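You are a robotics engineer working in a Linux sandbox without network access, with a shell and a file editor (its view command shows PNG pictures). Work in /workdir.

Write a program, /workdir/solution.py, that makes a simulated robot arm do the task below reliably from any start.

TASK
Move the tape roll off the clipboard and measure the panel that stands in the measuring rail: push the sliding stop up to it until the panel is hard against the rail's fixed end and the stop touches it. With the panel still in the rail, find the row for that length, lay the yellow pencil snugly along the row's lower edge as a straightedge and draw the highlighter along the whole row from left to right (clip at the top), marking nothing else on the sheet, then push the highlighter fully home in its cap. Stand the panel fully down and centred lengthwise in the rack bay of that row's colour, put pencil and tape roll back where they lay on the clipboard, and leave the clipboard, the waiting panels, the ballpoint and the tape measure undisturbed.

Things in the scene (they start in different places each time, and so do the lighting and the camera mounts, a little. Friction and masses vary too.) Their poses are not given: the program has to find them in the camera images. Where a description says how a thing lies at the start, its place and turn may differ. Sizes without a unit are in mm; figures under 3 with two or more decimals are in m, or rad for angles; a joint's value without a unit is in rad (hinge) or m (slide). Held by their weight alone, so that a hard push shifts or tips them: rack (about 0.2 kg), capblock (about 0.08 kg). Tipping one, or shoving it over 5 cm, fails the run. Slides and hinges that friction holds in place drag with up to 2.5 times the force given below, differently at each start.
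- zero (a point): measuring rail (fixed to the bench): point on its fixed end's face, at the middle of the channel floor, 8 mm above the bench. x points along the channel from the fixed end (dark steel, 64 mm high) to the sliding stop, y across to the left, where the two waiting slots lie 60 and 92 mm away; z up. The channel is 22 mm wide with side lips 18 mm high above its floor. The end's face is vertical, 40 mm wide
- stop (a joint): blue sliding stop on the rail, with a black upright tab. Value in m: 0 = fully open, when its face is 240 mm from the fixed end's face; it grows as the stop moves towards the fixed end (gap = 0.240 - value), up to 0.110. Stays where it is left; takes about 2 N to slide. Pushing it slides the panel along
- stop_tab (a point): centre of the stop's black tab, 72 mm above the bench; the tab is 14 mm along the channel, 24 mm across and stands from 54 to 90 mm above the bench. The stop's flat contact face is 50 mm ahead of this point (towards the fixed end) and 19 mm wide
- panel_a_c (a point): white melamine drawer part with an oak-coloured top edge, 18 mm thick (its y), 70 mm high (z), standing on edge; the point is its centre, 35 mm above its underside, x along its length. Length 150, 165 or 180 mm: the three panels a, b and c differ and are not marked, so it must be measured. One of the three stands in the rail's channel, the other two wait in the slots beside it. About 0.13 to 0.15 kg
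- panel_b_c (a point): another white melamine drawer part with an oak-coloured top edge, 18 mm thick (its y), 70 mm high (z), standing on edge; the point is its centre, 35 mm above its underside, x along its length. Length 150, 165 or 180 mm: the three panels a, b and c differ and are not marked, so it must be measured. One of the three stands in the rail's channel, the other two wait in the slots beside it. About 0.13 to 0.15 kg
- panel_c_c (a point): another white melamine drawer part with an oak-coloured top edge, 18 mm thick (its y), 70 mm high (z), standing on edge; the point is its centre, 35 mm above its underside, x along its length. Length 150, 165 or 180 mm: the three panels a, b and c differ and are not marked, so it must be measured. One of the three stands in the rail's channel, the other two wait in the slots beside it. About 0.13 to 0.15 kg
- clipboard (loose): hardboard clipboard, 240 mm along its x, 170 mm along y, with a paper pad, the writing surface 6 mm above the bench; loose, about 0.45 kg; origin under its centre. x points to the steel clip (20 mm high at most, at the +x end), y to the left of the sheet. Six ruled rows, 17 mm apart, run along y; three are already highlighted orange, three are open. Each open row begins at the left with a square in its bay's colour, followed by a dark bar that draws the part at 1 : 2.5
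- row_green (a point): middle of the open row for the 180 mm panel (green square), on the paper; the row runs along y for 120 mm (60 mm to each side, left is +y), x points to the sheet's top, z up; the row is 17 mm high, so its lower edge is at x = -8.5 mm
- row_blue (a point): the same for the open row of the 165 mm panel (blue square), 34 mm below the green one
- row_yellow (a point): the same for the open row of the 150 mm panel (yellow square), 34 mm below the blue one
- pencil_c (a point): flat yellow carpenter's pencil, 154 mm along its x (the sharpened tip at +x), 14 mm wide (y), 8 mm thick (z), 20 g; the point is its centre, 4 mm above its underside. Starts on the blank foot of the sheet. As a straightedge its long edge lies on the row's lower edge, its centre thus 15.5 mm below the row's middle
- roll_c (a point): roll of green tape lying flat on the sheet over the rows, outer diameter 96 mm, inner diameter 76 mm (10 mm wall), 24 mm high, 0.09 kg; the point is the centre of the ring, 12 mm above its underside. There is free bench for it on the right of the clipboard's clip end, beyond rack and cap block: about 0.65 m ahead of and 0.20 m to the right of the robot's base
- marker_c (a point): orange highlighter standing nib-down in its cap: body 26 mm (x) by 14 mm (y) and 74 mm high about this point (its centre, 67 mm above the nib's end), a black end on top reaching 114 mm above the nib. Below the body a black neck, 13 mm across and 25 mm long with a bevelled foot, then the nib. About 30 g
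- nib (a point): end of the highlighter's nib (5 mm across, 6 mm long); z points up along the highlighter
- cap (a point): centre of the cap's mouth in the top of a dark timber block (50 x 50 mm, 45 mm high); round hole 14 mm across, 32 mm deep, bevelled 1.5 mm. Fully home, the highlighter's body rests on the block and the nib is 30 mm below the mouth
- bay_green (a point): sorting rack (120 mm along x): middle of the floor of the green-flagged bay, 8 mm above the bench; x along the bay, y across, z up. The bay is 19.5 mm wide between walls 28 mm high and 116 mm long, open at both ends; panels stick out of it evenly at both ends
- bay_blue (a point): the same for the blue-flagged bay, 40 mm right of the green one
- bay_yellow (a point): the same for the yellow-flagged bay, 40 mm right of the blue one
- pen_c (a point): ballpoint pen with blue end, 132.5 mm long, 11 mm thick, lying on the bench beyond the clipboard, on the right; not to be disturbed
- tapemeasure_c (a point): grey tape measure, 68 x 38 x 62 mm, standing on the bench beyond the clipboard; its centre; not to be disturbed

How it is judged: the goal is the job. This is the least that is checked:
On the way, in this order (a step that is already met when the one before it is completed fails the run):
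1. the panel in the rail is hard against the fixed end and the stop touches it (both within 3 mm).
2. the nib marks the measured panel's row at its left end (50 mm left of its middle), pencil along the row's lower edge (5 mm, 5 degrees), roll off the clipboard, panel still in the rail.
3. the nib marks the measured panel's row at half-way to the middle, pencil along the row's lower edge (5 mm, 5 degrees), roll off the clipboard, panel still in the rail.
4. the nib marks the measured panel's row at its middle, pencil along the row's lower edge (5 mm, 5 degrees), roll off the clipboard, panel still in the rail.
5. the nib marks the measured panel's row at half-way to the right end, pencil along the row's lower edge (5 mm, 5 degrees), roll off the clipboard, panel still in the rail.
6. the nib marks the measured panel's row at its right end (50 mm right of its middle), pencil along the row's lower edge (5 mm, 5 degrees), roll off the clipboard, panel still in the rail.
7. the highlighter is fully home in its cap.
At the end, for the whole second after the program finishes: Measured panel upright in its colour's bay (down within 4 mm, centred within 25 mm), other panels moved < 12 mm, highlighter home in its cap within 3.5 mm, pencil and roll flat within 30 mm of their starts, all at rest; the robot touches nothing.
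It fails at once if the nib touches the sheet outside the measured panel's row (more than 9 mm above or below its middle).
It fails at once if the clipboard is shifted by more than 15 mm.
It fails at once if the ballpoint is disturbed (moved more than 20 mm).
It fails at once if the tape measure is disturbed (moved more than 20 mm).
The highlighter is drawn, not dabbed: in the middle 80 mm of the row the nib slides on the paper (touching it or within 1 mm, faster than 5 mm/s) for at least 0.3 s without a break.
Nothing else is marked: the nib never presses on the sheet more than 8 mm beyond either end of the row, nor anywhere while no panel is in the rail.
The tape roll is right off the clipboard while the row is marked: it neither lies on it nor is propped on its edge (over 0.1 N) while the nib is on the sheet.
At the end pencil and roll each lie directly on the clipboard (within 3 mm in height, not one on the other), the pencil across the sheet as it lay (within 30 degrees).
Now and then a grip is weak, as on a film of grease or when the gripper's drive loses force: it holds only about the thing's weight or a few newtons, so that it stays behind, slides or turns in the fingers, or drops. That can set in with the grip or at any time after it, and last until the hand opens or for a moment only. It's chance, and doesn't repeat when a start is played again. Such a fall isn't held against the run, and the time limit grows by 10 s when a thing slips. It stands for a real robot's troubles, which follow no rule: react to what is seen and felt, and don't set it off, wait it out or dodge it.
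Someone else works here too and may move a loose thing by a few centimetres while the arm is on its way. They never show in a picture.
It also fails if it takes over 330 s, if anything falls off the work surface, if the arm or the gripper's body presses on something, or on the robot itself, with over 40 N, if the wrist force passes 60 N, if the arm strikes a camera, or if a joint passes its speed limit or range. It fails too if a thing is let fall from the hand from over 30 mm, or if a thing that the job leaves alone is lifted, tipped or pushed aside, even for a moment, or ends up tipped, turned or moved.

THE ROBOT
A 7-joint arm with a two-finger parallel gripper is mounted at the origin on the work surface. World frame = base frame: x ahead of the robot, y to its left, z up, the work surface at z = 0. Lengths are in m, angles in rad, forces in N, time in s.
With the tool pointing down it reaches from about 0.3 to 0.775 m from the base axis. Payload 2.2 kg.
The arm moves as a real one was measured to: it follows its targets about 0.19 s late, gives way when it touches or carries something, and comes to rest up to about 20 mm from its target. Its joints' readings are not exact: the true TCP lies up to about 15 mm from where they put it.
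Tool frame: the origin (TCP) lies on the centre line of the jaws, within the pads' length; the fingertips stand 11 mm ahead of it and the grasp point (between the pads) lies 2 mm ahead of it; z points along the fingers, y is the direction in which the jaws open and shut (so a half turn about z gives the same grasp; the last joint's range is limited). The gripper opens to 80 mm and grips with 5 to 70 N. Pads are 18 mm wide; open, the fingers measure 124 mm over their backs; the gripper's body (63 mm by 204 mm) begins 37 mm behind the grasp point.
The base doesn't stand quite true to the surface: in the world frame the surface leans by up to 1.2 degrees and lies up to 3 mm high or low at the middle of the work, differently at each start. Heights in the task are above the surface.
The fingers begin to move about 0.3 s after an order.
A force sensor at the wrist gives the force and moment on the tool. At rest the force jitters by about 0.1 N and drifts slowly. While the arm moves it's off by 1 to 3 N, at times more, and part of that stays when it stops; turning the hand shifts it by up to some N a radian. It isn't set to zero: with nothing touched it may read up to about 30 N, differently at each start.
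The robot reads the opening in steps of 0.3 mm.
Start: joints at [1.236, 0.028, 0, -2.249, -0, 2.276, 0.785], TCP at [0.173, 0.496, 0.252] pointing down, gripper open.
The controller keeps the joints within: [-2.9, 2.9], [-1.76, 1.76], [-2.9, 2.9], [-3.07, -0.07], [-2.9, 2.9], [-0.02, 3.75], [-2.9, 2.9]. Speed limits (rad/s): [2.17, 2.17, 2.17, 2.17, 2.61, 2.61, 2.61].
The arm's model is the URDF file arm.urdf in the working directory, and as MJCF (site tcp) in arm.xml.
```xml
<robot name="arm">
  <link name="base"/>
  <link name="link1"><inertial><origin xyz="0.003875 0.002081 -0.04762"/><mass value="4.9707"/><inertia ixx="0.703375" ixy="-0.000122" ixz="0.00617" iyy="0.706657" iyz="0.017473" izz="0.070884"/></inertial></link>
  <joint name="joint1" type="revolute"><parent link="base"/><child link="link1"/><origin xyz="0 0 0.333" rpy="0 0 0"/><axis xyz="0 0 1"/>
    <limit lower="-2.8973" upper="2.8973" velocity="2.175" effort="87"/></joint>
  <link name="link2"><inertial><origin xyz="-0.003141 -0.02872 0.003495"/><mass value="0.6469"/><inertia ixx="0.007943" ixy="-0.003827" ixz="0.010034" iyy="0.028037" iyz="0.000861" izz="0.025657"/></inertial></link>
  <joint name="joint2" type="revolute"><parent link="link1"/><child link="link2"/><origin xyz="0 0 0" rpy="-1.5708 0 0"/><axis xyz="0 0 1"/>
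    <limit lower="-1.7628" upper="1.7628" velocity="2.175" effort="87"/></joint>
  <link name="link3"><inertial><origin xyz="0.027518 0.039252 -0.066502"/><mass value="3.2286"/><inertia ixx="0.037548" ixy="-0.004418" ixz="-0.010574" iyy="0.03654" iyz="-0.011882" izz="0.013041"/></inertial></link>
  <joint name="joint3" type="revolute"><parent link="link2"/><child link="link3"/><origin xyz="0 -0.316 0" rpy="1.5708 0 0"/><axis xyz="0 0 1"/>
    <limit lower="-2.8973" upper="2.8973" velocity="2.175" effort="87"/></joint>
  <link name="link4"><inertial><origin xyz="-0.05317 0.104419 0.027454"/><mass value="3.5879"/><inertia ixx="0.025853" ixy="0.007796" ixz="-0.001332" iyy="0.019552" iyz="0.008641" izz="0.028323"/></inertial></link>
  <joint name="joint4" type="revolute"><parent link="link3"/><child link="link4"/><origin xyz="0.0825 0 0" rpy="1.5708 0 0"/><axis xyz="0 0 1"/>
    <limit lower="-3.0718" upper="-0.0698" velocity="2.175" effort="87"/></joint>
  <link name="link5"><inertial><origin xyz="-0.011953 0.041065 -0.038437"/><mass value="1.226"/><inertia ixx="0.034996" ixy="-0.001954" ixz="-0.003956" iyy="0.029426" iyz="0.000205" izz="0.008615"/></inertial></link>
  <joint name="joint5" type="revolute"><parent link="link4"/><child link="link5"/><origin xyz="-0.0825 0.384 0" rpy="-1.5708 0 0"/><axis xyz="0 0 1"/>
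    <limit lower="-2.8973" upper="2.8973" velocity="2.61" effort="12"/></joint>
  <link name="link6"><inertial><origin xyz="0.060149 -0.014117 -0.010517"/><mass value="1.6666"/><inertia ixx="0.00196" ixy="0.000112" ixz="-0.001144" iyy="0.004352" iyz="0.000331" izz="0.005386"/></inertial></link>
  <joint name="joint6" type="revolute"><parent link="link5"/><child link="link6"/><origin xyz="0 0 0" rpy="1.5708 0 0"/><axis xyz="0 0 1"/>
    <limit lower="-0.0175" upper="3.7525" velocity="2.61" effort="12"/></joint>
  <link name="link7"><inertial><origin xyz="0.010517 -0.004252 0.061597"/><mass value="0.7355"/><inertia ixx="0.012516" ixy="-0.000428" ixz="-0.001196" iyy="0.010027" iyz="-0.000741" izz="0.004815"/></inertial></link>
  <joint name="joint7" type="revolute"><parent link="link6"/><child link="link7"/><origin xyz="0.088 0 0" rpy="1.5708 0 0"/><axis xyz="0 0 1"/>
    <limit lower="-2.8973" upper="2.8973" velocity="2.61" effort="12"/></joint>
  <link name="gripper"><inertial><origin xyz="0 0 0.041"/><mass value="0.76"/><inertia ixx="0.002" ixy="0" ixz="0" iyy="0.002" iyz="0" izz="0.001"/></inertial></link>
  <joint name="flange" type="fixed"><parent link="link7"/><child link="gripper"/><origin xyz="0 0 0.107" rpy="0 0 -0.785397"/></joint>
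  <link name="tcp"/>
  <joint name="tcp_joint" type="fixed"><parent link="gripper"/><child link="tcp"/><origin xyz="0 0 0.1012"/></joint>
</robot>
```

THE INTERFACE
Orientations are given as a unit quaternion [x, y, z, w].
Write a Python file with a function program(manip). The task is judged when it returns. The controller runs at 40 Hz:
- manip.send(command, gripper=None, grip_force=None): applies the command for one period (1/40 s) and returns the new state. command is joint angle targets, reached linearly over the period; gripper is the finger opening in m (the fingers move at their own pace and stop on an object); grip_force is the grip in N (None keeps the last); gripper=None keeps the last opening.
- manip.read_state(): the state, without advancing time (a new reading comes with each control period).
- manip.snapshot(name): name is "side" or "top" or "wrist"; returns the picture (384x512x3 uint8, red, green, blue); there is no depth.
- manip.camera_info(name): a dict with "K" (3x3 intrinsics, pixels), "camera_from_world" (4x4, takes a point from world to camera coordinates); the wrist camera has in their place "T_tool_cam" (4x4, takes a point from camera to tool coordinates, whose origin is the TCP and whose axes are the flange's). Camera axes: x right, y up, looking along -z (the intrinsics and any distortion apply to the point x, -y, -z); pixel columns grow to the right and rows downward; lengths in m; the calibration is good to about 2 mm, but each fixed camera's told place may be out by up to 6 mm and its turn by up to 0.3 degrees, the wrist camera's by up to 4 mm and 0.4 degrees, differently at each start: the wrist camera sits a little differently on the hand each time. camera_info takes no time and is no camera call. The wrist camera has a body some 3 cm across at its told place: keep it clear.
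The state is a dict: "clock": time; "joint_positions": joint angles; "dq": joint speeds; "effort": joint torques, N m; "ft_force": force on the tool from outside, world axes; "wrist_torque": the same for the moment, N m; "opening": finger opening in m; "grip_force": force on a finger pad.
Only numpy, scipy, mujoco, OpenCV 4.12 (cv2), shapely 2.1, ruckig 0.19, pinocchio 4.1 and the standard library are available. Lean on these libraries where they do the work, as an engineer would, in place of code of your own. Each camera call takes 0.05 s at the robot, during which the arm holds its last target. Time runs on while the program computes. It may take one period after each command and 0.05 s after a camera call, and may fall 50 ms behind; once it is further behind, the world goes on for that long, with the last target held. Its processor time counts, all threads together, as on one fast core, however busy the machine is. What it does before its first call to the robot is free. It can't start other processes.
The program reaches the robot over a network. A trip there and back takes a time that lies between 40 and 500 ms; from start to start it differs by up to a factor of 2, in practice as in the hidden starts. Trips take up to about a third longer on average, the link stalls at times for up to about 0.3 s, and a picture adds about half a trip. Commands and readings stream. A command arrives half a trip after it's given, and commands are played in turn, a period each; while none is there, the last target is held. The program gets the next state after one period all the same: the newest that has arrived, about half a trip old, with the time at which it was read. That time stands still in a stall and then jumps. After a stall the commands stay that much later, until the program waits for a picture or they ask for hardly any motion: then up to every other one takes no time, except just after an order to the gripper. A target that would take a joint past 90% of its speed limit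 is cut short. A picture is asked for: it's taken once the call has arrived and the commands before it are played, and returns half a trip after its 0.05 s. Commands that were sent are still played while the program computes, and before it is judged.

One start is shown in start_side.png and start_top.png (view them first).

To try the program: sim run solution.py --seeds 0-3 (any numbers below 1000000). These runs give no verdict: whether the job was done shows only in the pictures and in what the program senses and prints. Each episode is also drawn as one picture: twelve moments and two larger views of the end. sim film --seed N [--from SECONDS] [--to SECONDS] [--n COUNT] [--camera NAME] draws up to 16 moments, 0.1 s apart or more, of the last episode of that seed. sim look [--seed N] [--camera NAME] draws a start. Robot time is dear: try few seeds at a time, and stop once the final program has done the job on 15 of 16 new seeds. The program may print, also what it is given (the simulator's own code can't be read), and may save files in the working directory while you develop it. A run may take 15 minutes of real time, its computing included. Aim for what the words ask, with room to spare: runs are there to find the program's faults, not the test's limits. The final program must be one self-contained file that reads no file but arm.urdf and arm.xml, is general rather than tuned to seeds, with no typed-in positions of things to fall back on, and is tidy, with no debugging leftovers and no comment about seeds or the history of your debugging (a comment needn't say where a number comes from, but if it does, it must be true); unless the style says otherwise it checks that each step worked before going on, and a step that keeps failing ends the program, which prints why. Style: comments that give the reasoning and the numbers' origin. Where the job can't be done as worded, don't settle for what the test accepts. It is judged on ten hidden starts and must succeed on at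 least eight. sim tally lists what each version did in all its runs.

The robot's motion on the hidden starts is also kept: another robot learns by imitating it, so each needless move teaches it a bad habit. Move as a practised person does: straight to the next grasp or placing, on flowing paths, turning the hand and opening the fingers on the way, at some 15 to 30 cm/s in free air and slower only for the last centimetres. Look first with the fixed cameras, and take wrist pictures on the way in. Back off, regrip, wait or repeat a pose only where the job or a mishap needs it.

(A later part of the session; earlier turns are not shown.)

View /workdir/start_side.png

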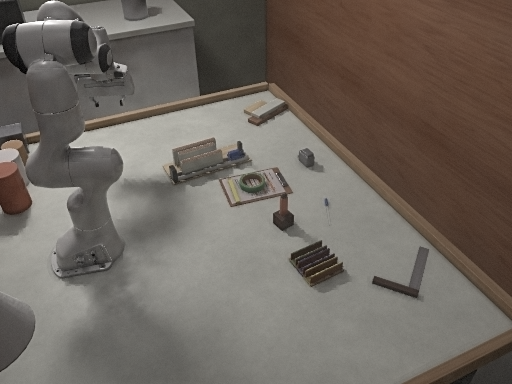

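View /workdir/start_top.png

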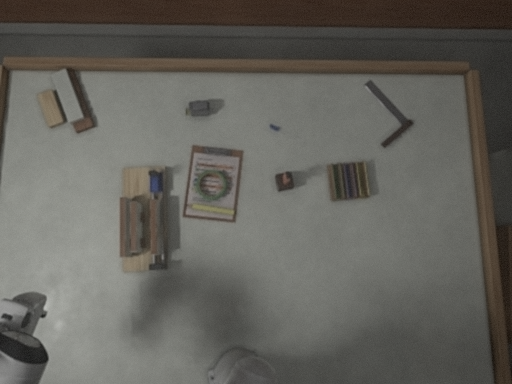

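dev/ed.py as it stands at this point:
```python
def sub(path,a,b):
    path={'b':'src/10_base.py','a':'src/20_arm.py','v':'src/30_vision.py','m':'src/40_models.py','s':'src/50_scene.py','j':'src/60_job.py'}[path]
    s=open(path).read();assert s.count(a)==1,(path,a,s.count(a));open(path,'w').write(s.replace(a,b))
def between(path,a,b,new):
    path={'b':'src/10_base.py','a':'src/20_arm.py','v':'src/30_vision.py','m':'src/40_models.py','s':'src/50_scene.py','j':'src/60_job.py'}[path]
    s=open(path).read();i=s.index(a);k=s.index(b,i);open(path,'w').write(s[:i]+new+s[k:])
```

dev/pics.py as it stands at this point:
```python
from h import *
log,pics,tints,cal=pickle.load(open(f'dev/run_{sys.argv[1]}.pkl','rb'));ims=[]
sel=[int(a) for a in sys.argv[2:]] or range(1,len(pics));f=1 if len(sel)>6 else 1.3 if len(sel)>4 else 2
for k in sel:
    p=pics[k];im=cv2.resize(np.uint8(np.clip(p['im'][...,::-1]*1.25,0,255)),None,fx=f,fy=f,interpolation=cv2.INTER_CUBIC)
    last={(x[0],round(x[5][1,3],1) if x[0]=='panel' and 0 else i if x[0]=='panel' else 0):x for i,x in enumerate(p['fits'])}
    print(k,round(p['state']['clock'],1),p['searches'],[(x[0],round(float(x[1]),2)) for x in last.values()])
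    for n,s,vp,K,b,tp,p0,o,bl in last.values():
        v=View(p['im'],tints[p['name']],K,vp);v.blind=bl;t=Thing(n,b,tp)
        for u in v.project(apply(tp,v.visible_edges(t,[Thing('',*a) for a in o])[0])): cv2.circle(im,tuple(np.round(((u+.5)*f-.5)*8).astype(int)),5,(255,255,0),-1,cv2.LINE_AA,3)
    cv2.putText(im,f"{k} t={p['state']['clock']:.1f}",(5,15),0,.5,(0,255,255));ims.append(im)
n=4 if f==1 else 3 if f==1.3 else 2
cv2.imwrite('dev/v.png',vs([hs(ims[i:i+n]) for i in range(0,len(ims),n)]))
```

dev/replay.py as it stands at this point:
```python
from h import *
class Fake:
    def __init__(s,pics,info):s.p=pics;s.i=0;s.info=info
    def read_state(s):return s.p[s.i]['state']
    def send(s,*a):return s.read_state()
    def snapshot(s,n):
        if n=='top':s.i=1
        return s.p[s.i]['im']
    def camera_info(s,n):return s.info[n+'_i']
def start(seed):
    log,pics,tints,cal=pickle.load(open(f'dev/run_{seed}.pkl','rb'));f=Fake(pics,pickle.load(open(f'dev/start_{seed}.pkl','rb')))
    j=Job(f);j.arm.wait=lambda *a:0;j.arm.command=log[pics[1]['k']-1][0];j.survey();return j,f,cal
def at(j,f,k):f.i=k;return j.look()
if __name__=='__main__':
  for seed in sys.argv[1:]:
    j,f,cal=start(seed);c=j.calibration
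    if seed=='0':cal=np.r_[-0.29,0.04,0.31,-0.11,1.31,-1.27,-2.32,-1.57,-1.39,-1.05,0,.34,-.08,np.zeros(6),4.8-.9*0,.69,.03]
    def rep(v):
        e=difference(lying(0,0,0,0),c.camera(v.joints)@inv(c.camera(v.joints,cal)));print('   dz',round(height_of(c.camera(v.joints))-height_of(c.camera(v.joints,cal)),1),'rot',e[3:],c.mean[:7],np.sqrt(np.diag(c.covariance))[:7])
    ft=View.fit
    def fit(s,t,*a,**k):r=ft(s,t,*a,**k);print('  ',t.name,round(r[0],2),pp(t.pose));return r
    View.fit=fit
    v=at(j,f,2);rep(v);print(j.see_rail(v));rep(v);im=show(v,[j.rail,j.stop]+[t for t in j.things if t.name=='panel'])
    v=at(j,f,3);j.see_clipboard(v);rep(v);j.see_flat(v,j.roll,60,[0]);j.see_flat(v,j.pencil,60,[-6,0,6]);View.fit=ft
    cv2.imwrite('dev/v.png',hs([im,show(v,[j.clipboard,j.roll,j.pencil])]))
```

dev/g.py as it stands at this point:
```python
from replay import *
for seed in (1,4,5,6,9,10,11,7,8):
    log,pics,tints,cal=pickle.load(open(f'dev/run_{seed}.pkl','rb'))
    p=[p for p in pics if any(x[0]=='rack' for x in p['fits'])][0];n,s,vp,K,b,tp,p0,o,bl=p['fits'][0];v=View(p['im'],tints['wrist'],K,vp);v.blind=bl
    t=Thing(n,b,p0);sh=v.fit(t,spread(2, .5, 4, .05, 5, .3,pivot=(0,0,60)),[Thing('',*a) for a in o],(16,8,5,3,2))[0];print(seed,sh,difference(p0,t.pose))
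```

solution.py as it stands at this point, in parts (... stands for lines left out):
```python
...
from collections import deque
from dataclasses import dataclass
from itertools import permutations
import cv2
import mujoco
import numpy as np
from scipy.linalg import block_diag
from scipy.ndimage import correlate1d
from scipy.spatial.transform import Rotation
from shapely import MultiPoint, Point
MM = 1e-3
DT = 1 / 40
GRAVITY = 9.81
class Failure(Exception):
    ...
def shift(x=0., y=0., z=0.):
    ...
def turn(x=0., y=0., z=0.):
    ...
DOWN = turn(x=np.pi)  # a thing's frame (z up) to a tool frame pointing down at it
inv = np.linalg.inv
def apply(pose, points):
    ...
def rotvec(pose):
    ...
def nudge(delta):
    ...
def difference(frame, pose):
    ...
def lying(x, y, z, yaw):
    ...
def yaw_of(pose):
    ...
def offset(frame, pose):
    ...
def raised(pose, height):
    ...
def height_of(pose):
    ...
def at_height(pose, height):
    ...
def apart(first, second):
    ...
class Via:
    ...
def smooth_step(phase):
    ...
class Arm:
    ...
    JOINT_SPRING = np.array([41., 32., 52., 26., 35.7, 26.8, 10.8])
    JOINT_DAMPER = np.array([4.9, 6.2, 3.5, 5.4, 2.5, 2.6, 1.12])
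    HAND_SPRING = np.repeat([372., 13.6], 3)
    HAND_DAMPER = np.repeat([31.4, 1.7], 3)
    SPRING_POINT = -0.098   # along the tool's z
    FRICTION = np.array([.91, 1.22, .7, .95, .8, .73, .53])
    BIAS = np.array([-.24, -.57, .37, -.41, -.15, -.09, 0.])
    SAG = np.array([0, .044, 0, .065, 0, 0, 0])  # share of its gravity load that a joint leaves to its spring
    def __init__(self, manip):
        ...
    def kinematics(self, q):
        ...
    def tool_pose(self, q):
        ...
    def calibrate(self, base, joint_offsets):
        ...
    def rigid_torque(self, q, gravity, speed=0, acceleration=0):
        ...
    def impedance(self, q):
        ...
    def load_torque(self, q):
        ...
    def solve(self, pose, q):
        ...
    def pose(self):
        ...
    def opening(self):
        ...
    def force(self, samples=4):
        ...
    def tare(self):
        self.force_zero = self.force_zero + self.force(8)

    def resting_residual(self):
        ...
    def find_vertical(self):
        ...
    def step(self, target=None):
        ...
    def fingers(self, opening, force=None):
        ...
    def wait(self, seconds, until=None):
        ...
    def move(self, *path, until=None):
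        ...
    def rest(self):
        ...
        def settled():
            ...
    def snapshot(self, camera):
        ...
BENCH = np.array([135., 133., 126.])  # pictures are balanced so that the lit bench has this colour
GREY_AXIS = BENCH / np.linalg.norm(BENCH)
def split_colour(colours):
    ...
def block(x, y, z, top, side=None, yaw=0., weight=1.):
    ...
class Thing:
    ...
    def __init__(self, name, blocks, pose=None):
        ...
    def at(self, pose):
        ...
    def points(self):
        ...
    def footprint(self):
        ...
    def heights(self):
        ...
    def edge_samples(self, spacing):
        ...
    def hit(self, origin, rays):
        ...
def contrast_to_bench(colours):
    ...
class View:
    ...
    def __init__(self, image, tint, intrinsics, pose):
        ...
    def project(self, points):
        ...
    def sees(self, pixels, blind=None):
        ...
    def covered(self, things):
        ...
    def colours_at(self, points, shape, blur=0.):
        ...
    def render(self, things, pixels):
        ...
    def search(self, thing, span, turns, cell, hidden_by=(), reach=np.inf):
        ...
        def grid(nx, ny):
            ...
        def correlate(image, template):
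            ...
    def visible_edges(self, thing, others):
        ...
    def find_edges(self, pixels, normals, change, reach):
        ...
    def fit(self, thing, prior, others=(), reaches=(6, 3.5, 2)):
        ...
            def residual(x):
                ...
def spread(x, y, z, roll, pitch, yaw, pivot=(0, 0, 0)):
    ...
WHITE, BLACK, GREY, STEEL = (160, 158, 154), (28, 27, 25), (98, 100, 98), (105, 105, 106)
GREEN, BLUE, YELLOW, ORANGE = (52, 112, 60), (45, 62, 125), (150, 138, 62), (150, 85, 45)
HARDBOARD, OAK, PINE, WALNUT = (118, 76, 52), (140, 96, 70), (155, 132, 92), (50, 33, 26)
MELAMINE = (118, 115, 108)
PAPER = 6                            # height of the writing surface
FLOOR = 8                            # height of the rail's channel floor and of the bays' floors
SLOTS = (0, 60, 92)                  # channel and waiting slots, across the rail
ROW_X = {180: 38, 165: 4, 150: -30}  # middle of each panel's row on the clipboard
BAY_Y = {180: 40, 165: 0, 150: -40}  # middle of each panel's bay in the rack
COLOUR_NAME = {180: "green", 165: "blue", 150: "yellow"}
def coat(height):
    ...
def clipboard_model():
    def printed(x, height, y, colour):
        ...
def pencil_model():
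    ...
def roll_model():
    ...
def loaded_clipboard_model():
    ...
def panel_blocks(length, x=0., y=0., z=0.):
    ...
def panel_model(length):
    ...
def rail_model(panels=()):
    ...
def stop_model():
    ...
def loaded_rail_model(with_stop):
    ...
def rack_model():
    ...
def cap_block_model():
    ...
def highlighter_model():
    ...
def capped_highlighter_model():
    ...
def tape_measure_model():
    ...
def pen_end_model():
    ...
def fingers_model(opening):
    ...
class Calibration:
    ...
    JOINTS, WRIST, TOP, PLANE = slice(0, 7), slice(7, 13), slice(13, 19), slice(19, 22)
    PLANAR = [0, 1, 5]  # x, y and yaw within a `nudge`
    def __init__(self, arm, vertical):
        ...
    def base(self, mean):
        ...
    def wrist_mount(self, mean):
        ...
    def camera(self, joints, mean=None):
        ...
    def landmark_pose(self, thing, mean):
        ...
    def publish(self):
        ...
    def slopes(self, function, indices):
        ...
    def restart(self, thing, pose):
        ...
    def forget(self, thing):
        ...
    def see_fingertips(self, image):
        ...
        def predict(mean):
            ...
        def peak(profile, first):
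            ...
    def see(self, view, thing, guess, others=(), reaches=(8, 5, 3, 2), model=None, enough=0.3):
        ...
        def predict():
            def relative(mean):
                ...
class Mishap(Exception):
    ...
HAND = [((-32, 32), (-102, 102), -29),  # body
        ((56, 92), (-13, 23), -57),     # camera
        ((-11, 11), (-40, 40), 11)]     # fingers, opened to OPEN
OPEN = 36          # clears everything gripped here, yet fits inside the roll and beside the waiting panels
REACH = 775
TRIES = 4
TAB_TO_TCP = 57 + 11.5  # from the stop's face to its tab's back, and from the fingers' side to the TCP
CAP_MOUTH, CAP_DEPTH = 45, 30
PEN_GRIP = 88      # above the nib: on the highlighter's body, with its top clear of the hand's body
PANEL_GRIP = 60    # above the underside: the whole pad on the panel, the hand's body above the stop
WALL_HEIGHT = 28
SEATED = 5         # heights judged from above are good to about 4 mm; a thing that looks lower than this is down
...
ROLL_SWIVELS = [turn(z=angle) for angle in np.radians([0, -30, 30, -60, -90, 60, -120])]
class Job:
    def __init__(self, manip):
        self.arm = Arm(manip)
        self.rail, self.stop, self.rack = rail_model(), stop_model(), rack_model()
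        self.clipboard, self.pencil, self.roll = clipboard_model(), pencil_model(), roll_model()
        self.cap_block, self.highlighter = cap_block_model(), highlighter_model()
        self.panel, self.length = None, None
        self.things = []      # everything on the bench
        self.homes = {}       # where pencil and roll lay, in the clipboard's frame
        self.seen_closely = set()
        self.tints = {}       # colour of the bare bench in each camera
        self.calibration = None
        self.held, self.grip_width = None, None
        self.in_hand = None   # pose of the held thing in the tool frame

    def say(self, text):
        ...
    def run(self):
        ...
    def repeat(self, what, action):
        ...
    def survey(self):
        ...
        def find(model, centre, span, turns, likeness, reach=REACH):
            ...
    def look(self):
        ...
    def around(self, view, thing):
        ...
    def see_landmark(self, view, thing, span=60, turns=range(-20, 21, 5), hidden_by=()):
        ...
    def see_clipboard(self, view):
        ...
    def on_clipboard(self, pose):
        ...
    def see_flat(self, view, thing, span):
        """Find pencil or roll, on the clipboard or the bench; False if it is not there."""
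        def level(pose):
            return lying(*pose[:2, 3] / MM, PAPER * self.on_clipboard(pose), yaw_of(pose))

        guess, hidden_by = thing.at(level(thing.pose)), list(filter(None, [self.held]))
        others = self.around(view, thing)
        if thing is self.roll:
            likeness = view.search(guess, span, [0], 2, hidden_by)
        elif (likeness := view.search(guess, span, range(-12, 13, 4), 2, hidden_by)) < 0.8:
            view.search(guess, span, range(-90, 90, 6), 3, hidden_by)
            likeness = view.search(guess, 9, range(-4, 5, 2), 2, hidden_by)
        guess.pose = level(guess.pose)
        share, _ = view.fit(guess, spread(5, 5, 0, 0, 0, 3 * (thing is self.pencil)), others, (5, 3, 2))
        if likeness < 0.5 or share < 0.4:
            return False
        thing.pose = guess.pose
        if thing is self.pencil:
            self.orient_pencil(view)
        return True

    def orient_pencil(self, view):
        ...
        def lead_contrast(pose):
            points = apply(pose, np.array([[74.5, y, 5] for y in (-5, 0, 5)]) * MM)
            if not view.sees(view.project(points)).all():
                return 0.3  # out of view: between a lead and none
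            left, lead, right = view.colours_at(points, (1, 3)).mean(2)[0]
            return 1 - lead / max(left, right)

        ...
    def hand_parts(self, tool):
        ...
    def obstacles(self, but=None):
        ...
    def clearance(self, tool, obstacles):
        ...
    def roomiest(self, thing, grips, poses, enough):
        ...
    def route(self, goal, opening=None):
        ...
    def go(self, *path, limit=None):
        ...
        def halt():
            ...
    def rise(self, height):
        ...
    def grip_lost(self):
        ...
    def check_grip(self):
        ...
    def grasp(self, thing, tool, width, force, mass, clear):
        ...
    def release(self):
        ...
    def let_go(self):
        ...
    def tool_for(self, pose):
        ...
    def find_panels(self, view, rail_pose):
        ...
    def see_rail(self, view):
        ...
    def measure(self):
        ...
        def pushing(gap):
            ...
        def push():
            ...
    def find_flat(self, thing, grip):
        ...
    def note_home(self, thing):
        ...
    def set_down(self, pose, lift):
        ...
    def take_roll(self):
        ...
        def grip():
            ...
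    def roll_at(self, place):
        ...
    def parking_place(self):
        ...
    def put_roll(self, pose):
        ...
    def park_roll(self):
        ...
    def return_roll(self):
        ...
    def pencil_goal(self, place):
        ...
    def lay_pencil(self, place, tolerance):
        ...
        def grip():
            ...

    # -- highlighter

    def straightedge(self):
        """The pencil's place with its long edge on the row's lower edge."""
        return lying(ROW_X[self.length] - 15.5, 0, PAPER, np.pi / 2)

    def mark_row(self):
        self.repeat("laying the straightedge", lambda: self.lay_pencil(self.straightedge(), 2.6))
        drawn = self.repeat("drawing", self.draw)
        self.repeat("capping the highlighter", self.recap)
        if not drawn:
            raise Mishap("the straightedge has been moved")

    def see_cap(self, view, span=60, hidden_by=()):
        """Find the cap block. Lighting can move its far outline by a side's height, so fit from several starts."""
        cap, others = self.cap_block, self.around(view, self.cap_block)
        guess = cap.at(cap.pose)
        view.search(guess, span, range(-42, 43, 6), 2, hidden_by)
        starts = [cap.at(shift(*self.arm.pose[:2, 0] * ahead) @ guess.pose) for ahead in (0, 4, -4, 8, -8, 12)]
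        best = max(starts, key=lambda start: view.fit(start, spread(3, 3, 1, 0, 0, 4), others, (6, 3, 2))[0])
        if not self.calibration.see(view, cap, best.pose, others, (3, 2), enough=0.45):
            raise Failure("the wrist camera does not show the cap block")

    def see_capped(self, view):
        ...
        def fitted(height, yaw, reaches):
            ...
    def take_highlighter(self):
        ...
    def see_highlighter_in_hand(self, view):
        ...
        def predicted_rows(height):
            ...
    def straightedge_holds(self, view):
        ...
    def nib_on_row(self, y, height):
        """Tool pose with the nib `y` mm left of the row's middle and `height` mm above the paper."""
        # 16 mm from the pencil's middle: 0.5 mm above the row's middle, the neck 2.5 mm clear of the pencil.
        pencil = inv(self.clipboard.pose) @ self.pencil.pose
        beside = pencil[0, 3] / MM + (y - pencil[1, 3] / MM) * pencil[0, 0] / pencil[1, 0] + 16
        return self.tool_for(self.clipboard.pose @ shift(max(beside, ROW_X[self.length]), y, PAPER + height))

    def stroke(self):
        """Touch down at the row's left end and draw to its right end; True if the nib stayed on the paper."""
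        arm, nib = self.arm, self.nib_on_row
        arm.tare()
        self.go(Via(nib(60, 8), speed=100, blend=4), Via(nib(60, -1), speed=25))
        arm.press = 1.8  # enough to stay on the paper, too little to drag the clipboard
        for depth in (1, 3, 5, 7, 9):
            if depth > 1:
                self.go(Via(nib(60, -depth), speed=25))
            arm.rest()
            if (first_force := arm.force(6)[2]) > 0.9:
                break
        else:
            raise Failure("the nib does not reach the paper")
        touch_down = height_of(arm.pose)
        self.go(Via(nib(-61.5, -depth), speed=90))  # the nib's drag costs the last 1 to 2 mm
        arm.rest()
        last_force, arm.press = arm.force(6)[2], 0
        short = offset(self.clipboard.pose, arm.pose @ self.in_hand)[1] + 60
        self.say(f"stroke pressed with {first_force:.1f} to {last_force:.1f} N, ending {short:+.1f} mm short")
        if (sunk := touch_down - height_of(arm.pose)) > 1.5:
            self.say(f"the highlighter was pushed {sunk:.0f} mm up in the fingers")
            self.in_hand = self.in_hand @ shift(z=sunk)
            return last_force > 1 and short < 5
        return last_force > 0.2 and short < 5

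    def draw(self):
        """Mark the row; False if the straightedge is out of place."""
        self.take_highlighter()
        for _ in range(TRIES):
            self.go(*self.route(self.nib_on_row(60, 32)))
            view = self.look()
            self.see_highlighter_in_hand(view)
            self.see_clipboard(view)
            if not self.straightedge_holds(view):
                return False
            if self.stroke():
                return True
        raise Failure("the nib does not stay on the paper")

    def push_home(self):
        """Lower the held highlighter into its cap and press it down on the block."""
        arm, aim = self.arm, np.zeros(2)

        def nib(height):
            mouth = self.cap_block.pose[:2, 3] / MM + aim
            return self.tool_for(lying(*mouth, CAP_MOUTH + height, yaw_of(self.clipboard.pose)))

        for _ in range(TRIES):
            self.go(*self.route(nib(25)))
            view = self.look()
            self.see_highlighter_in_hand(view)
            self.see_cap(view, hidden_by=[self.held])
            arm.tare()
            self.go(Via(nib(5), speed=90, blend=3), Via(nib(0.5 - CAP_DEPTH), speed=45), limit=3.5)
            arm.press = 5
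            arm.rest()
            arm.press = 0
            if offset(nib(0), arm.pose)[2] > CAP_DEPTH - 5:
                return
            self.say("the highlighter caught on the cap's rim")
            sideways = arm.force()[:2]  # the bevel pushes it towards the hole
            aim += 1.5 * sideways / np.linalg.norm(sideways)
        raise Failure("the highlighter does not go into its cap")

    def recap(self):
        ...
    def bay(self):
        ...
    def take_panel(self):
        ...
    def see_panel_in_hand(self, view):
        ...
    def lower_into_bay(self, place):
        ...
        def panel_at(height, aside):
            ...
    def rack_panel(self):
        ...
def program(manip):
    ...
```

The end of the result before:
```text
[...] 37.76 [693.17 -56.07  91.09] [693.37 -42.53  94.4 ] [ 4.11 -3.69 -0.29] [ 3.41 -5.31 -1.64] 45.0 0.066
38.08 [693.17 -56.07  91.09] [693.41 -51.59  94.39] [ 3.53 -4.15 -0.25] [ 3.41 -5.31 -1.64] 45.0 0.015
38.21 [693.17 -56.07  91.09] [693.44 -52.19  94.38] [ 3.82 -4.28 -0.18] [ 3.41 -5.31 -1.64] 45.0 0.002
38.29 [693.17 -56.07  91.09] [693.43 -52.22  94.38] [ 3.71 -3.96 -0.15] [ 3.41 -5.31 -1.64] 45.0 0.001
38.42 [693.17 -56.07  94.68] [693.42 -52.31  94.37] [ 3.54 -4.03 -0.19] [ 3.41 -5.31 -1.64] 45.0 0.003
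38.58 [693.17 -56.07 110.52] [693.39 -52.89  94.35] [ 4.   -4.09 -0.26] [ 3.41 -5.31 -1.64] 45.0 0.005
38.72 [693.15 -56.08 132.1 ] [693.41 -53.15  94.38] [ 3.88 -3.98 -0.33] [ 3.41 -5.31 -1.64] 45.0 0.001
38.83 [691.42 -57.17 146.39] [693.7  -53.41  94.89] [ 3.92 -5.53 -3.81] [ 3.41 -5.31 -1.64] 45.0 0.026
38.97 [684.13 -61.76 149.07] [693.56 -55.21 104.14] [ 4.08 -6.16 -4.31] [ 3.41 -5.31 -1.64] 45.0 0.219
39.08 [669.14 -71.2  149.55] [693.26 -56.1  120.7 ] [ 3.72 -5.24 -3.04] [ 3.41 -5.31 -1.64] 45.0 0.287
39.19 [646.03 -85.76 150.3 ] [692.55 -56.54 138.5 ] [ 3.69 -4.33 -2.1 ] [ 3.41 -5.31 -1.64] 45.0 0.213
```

```bash
cd /workdir && sim film --seed 100 --from 34.2 --to 35.8 --n 16 --camera wrist; python3 - <<'E'
import cv2,glob,numpy as np,os
a=cv2.imread('pics/part_2_100.png');b=cv2.imread(max(glob.glob('pics/part_*_100.png'),key=os.path.getmtime))
t=lambda im,i:cv2.resize(im[i//4*225:i//4*225+225,i%4*300:i%4*300+300],None,fx=2.2,fy=2.2,interpolation=cv2.INTER_CUBIC)
cv2.imwrite('dev/v.png',np.vstack([np.hstack([t(a,9),t(a,11),t(a,12)]),np.hstack([t(a,13),t(a,15),t(b,12)])]))
E
```

View /workdir/dev/v.png

```text
picture: /workdir/pics/part_4_100.png
```

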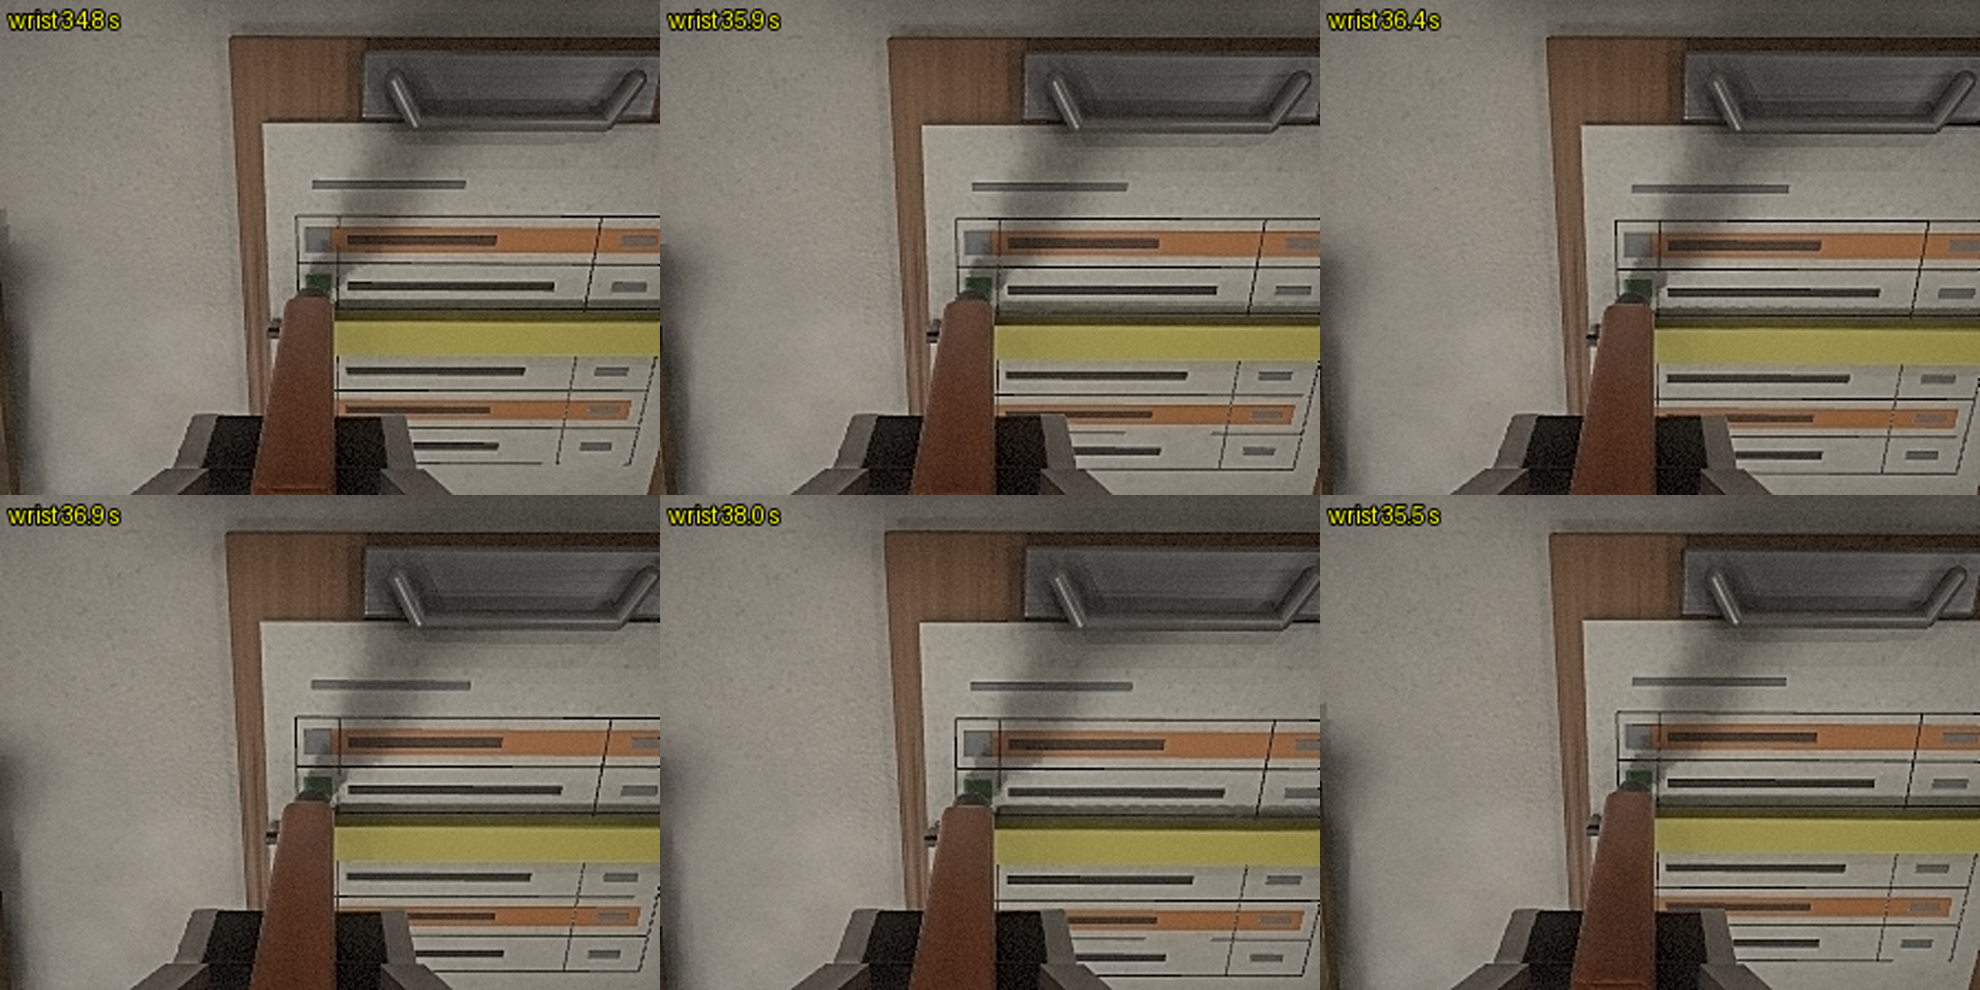

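```bash
cd /workdir && cat > dev/p.py <<'E'
from ed import *
sub('a','''        self.force_zero = self.force_zero + self.force(8)
''','''        """Zero the force, on readings taken at rest if there are any."""
        still = [s for s in self.recent if np.abs(s["dq"]).max() < 0.02]
        self.force_zero = np.mean([s["ft_force"] for s in still or self.recent], 0)
''')
between('j','    def mark_row','    def see_cap(','''    def mark_row(self):
        """One go at the row. Whatever comes of it, the highlighter goes back, so a second go has a fresh grip."""
        if not self.straightedge_laid:
            self.repeat("laying the straightedge", lambda: self.lay_pencil(self.straightedge(), 2.6))
        drawn = self.repeat("drawing", self.draw)
        self.repeat("capping the highlighter", self.recap)
        if not drawn:
            raise Mishap("the nib did not bear on the paper all the way" if self.straightedge_laid
                         else "the straightedge has been moved")

''')
between('j','    def stroke','    def push_home','''    def stroke(self):
        """Touch down at the row's left end and draw to its right end; True if the nib bore on the paper."""
        arm, nib = self.arm, self.nib_on_row
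        arm.tare()
        self.go(Via(nib(60, 8), speed=100, blend=4), Via(nib(60, -1), speed=25))
        arm.press = 1.8  # enough to stay on the paper, too little to drag the clipboard
        for depth in (1, 3, 5):
            if depth > 1:
                self.go(Via(nib(60, -depth), speed=25))
            arm.rest()
            if (first_force := arm.force(6)[2]) > 0.9:
                self.go(Via(nib(-61.5, -depth), speed=90))  # the nib's drag costs the last 1 to 2 mm
                arm.rest()
                break
        last_force, arm.press = arm.force(6)[2], 0
        _, short, height = offset(self.clipboard.pose @ shift(0, -60, PAPER), arm.pose @ self.in_hand)
        self.say(f"stroke pressed with {first_force:.1f} to {last_force:.1f} N, ending {short:+.1f} mm short")
        # The nib cannot be under the paper: if it seems to be, a weak grip has let it ride up.
        ridden_up = height < -2
        if ridden_up:
            self.say(f"the highlighter was pushed {-height:.0f} mm up in the fingers")
            self.in_hand = self.in_hand @ shift(z=-height)
        return short < 5 and last_force > (1 if ridden_up else 0.2)

    def draw(self):
        """Take the highlighter and mark the row; False if that did not succeed."""
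        self.take_highlighter()
        self.go(*self.route(self.nib_on_row(60, 32)))
        view = self.look()
        self.see_highlighter_in_hand(view)
        self.see_clipboard(view)
        self.straightedge_laid = self.straightedge_holds(view)
        return self.straightedge_laid and self.stroke()

''')
sub('j','''        self.seen_closely = set()
''','''        self.seen_closely = set()
        self.straightedge_laid = False
''')
E
python3 dev/p.py; cat src/*.py > solution.py; awk 'length>120' solution.py
cat > dev/weak.py <<'E'

_st=Job.stroke;_n=[0]
def _stroke(self):
    _n[0]+=1
    if _n[0]>1:return _st(self)
    self.arm.order=(0.,5.);f=self.arm.force;self.arm.force=lambda n=4:f(n)*0
    self.in_hand=self.in_hand@shift(z=0)
    try:return _st(self)
    finally:self.arm.force=f
Job.stroke=_stroke
E
(cat solution.py dev/weak.py; sed "s#dev/new.pkl#dev/run_23.pkl#" dev/wrap.py) > dev/logged_weak.py; sim run dev/logged_weak.py --seeds 23
```

```text
seed 23: ran (93.87 s, 2.56 s of it while the program computed)
  peaks (forces smoothed over 0.04 s; joint_speed as a share of its limit): {'wrist_N': 13.25, 'joint_speed': 0.65}; upsets: ['rack was moved 27 mm at 26.3 s']
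  printed:
      9.1 s  stop home with 13 N at 179.8 mm: 180 mm panel, green
     17.8 s  tape roll lies on the bench, 2.1 mm from its place
     24.5 s  pencil lies -0.0 mm across, +0.2 mm along, -0.1 degrees from its place
     34.3 s  stroke pressed with 0.0 to 0.0 N, ending +119.8 mm short
     41.2 s  highlighter home, seen +2.7 mm up
     41.2 s  marking the row: the nib did not bear on the paper all the way
     51.9 s  stroke pressed with 3.6 to 2.8 N, ending +1.5 mm short
     58.2 s  highlighter home, seen +1.7 mm up
     64.1 s  racking the panel: the panel slipped out of the fingers
     77.2 s  panel in the green bay, -3.7 mm from its middle, -4.7 mm up
     84.8 s  pencil lies -0.1 mm across, -2.8 mm along, -0.1 degrees from its place
     92.2 s  tape roll lies on the clipboard, 2.8 mm from its place
     92.2 s  done
    cal [-0.04, 0.32, 0.09, 0.1, 1.1, -1.12, -2.42, 0.52, -0.1, 1.14, 0.36, -0.18, -0.14, 3.8, -0.77, -0.53]
seed 23 drawn, picture: /workdir/pics/film_66_23.png
1 run
```

```bash
cd /workdir && md5sum solution.py && sim run solution.py --seeds 200-203 | tee dev/final_a.txt
```

```text
4e6060791eb5f8be59e6974aa31ba080  solution.py
seed 200: ran (76.78 s, 2.03 s of it while the program computed)
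  peaks (forces smoothed over 0.04 s; joint_speed as a share of its limit): {'wrist_N': 13.85, 'joint_speed': 0.61}
  printed:
      8.9 s  stop home with 13 N at 149.7 mm: 150 mm panel, yellow
     18.9 s  tape roll lies on the bench, 0.5 mm from its place
     26.4 s  pencil lies -0.7 mm across, -0.7 mm along, +0.1 degrees from its place
     37.8 s  stroke pressed with 1.2 to 2.6 N, ending +0.6 mm short
     43.7 s  highlighter home, seen -1.4 mm up
     52.9 s  the panel has slid 3 mm and turned -1 degrees
     57.6 s  panel in the yellow bay, -1.1 mm from its middle, -2.5 mm up
     65.5 s  pencil lies -0.7 mm across, -0.4 mm along, +0.1 degrees from its place
     75.3 s  tape roll lies on the clipboard, 0.8 mm from its place
     75.3 s  done
seed 201: ran (77.48 s, 1.93 s of it while the program computed)
  peaks (forces smoothed over 0.04 s; joint_speed as a share of its limit): {'wrist_N': 15.22, 'joint_speed': 0.63}
  printed:
      8.6 s  stop home with 15 N at 181.0 mm: 180 mm panel, green
     19.0 s  tape roll lies on the bench, 1.1 mm from its place
     27.1 s  pencil lies -0.2 mm across, +0.2 mm along, -0.2 degrees from its place
     38.8 s  stroke pressed with 1.7 to 1.8 N, ending +0.1 mm short
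     44.8 s  highlighter home, seen -0.1 mm up
     57.5 s  panel in the green bay, -1.9 mm from its middle, -3.3 mm up
     65.3 s  pencil lies -0.5 mm across, -0.1 mm along, +0.1 degrees from its place
     76.0 s  tape roll lies on the clipboard, 1.1 mm from its place
     76.0 s  done
seed 202: ran (77.4 s, 1.99 s of it while the program computed)
  peaks (forces smoothed over 0.04 s; joint_speed as a share of its limit): {'wrist_N': 13.82, 'joint_speed': 0.64}
  printed:
      8.8 s  stop home with 12 N at 149.6 mm: 150 mm panel, yellow
     17.2 s  tape roll lies on the bench, 1.1 mm from its place
     19.0 s  the pencil has been moved by 29 mm
     23.9 s  laying the straightedge: pencil lies +0.0 mm across, +24.5 mm along, +0.5 degrees from its place
     30.0 s  pencil lies -0.2 mm across, +0.3 mm along, -0.0 degrees from its place
     41.9 s  stroke pressed with 3.9 to 3.3 N, ending +1.4 mm short
     47.9 s  highlighter home, seen -2.4 mm up
     61.1 s  panel in the yellow bay, -1.8 mm from its middle, -1.4 mm up
     68.6 s  pencil lies +0.4 mm across, -0.1 mm along, -0.1 degrees from its place
     75.9 s  tape roll lies on the clipboard, 0.9 mm from its place
     75.9 s  done
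seed 203: ran (78.47 s, 1.77 s of it while the program computed)
  peaks (forces smoothed over 0.04 s; joint_speed as a share of its limit): {'wrist_N': 13.84, 'joint_speed': 0.63}; upsets: ['rack was moved 23 mm at 55.1 s']
  printed:
      9.9 s  stop home with 12 N at 150.6 mm: 150 mm panel, yellow
     19.2 s  tape roll lies on the bench, 0.9 mm from its place
     26.2 s  pencil lies -0.6 mm across, +0.3 mm along, -0.0 degrees from its place
     39.0 s  stroke pressed with 3.7 to 2.7 N, ending +1.1 mm short
     45.9 s  highlighter home, seen +2.5 mm up
     61.2 s  panel in the yellow bay, -0.6 mm from its middle, -1.7 mm up
     68.9 s  pencil lies -0.4 mm across, +0.1 mm along, -0.0 degrees from its place
     77.0 s  tape roll lies on the clipboard, 1.6 mm from its place
     77.0 s  done
seed 200 drawn, picture: /workdir/pics/film_70_200.png
seed 201 drawn, picture: /workdir/pics/film_70_201.png
seed 202 drawn, picture: /workdir/pics/film_70_202.png
seed 203 drawn, picture: /workdir/pics/film_70_203.png
4 run
```

```bash
cd /workdir && cat > dev/short.py <<'E'

_nh=Job.note_home
def _note(self,t):
    _nh(self,t)
    if t is self.pencil:
        pickle.dump({'wrist_i':self.arm.manip.camera_info('wrist'),'top_i':self.arm.manip.camera_info('top')},open('dev/start_202.pkl','wb'));raise Failure('stop')
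Job.note_home=_note
E
(cat solution.py dev/short.py; sed "s#dev/new.pkl#dev/run_202.pkl#" dev/wrap.py) > dev/logged_short.py; sim run dev/logged_short.py --seeds 202; python3 dev/pics.py 202 3 5
```

View /workdir/dev/v.png

```text
seed 202: ran (20.41 s, 0.76 s of it while the program computed)
  peaks (forces smoothed over 0.04 s; joint_speed as a share of its limit): {'wrist_N': 13.8, 'joint_speed': 0.64}
  printed:
      8.7 s  stop home with 12 N at 149.5 mm: 150 mm panel, yellow
     17.2 s  tape roll lies on the bench, 1.2 mm from its place
     18.9 s  the pencil has been moved by 29 mm
     18.9 s  giving up: stop
    cal [0.0, 0.31, 0.23, 0.13, 1.46, -1.24, -2.85, 2.16, -1.4, -3.29, 0.0, 0.0, -0.06, -0.17, 0.3, 0.19]
seed 202 drawn, picture: /workdir/pics/film_71_202.png
1 run
3 11.5 [('clipboard', 0.81), ('tape roll', 0.85)] [('clipboard', 0.98), ('tape roll', 0.9)]
5 18.9 [('clipboard', 0.83), ('pencil', 0.94)] [('clipboard', 0.99), ('pencil', 0.95)]
```

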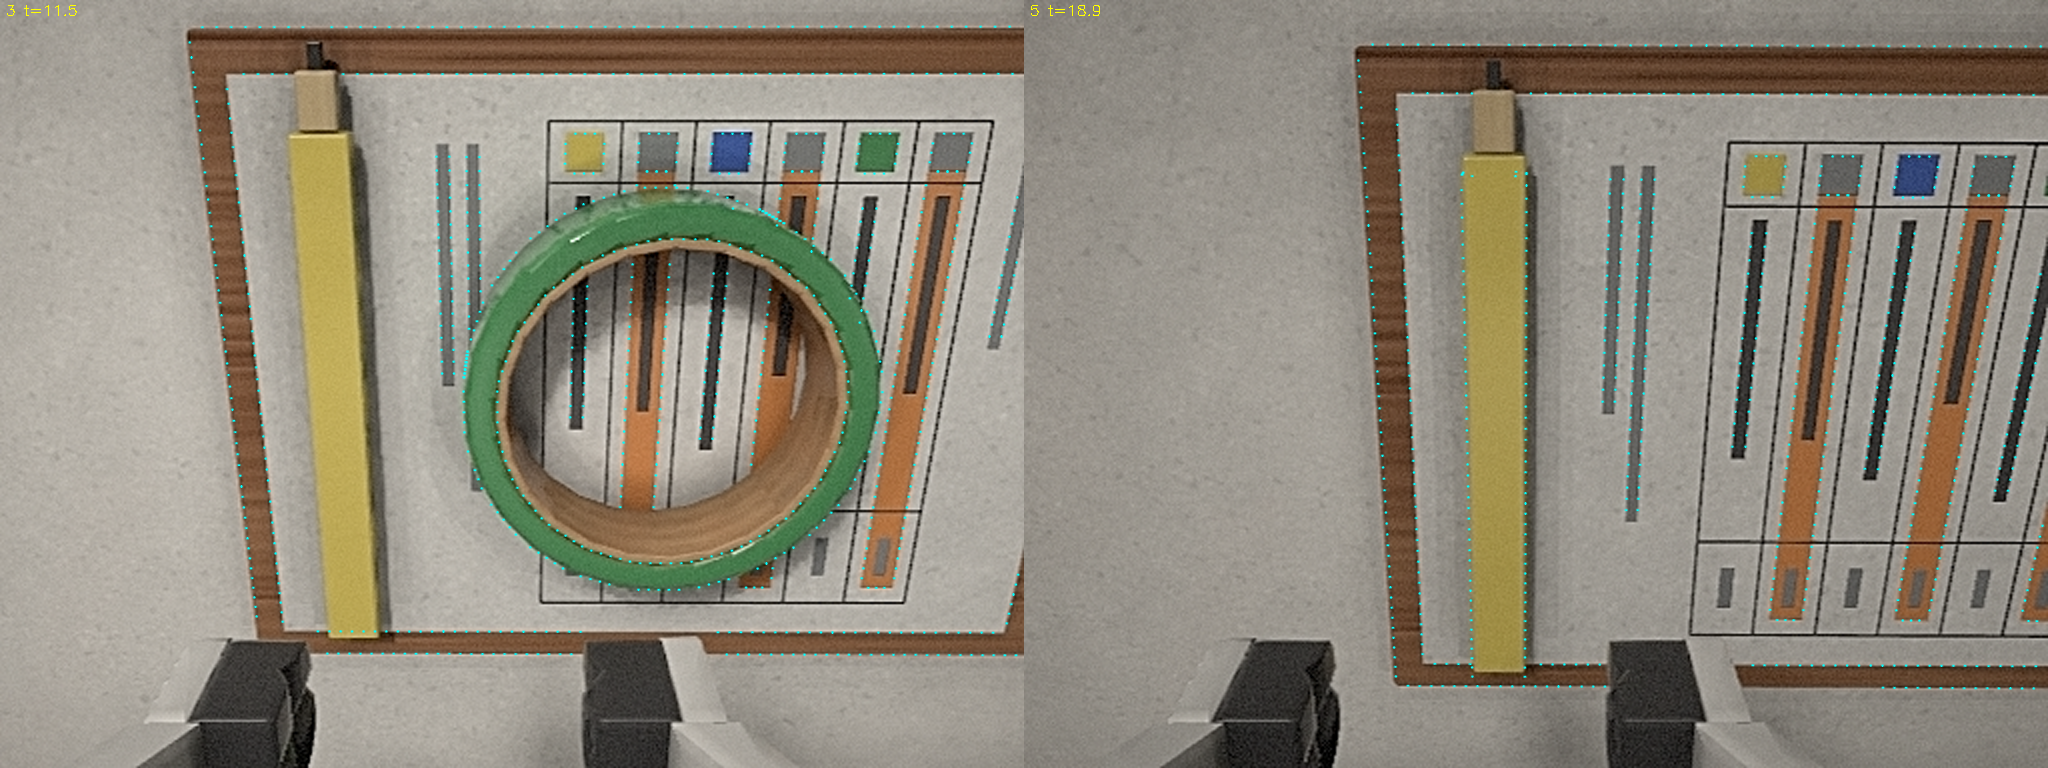

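```bash
cd /workdir && cat > dev/pen.py <<'E'
from replay import *
rng=np.random.default_rng(0);j=start(9)[0];bad=0;N=0;E=[]
for seed in [*range(1,24),100,202]:
    log,pics,tints,cal=pickle.load(open(f'dev/run_{seed}.pkl','rb'));out=[]
    for k,p in enumerate(pics):
        fs=[x for x in p['fits'] if x[0]=='pencil'];cs=[x for x in p['fits'] if x[0]=='clipboard']
        if not fs or not cs or not any(s[0]=='pencil' for s in p['searches']) or p['state']['opening']<.03:continue
        n,s,vp,K,b,tp,p0,o,bl=fs[-1];v=View(p['im'],tints['wrist'],K,vp);v.blind=bl;j.clipboard.pose=lying(*cs[-1][5][:2,3]/MM,0,yaw_of(cs[-1][5]));j.things=[j.clipboard,j.pencil];R=[]
        for t in range(5):
            j.pencil.pose=tp@lying(rng.uniform(-15,15),rng.uniform(-5,5),0,rng.uniform(-.06,.06))@(lying(-20,0,0,np.pi) if t==4 else np.eye(4));ok=j.see_flat(v,j.pencil,60);R.append(difference(tp,j.pencil.pose)[[0,1,5]] if ok else [99]*3)
        R=np.array(R);N+=1
        if np.abs(R-[0,0,0]).max()>1.5:bad+=1;print(seed,k,R[:,0],R[:,2].round())
print(bad,'of',N)
E
python3 dev/pen.py | tail -30; cat > dev/p.py <<'E'
from ed import *
sub('j','''        guess.pose = level(guess.pose)
        share, _ = view.fit(guess, spread(5, 5, 0, 0, 0, 3 * (thing is self.pencil)), others, (5, 3, 2))
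        if likeness < 0.5 or share < 0.4:
            return False
        thing.pose = guess.pose
''','''        # The search is vague along the pencil, so start the fit from several places and keep the best.
        starts = [thing.at(level(guess.pose) @ shift(along)) for along in (0, 3, -3, 6, -6, 9, -9)]
        prior = spread(5, 5, 0, 0, 0, 3 * (thing is self.pencil))
        shares = [view.fit(start, prior, others, (5, 3, 2))[0] for start in starts[:1 if thing is self.roll else None]]
        if likeness < 0.5 or max(shares) < 0.4:
            return False
        thing.pose = starts[np.argmax(shares)].pose
''')
between('j','''            points = apply(pose, np.array([[74.5''','''
        reverse =''','''            points = apply(pose, np.array([[x, y, 5] for x in (70, 72, 74, 76, 78) for y in (-5, 0, 5)]) * MM)
            if not view.sees(view.project(points[6:9])).all():
                return 0.3  # out of view: between a lead and none
            left, lead, right = view.colours_at(points, (5, 3)).mean(2).T
            return np.max(1 - lead / np.maximum(left, right))
''')
E
python3 dev/p.py; echo; python3 dev/pen.py | tail -30
```

```text
2 10 [-19.98 -20.   -20.03 -19.98 -19.8 ] [-180. -180. -180. -180. -180.]
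2 16 [-19.98 -19.96 -19.94 -19.97 -19.39] [ 180. -180.  180.  180.  180.]
2 23 [-19.98 -19.98 -19.99 -20.02 -19.97] [-180. -180.  180. -180. -180.]
5 4 [  0.03   0.04   0.03  -0.   -19.92] [ -0.  -0.   0.  -0. 180.]
9 4 [ -0.     0.06  -0.     0.   -19.9 ] [ -0.  -0.  -0.  -0. 180.]
9 14 [ -0.   -24.63   0.     0.    -0.08] [  -0. -180.    0.    0.   -0.]
13 14 [  0.     0.01   0.01   0.01 -19.86] [   0.    0.    0.    0. -180.]
14 5 [-20.26 -20.27 -20.26 -20.27 -20.27] [-180. -180. -180. -180. -180.]
14 13 [ -0.08  -0.09  -0.08  -0.08 -20.19] [ -0.  -0.  -0.  -0. 180.]
15 14 [ -0.12   0.     0.02  -0.01 -20.06] [   0.    0.    0.   -0. -180.]
16 4 [-0.    7.83 -0.   -0.   -0.02] [-0. -0.  0. -0. -0.]
16 15 [ -0.     0.    -0.01  -0.   -19.96] [  -0.    0.   -0.    0. -180.]
18 8 [ -0.    -0.     0.07   0.07 -19.66] [  -0.   -0.   -0.   -0. -180.]
19 4 [-0.11  0.    0.    0.   13.26] [ 0. -0.  0. -0.  0.]
19 5 [ 0.   -0.03 -0.02 -0.02 13.44] [-0. -0. -0. -0.  0.]
19 13 [-0.09  0.04 12.95 -0.06 -0.24] [0. 0. 0. 0. 0.]
19 14 [-0.02 13.66 13.66 -0.   13.65] [-0. -0. -0. -0. -0.]
23 5 [-2.67 -2.55  0.   -2.74  0.04] [0. 0. 0. 0. 0.]
23 20 [-0.02  3.1  -0.01 -0.01  3.1 ] [ 0. -0. -0.  0. -0.]
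202 5 [1.28 4.35 4.34 4.35 4.36] [-0. -0. -0. -0. -0.]
20 of 104

2 10 [-19.99 -20.   -19.9  -19.98 -19.8 ] [-180. -180. -180. -180. -180.]
2 16 [-19.77 -19.98 -19.7  -19.7  -20.24] [ 180. -180.  180.  180.  180.]
2 23 [-19.89 -19.97 -20.01 -20.01 -19.97] [-180. -180.  180. -180. -180.]
5 4 [  0.03   0.04   0.03  -0.   -19.92] [ -0.  -0.   0.  -0. 180.]
9 14 [ -0.     0.02   0.04   0.   -20.08] [ -0.  -0.   0.   0. 180.]
17 14 [ 0.01  0.02 -1.68  0.02  0.09] [0. 0. 0. 0. 0.]
23 20 [3.11 3.1  3.11 3.11 3.1 ] [-0. -0. -0. -0. -0.]
202 5 [  4.35   4.67   4.38   4.35 -15.6 ] [ -0.  -0.  -0.  -0. 180.]
8 of 104
```

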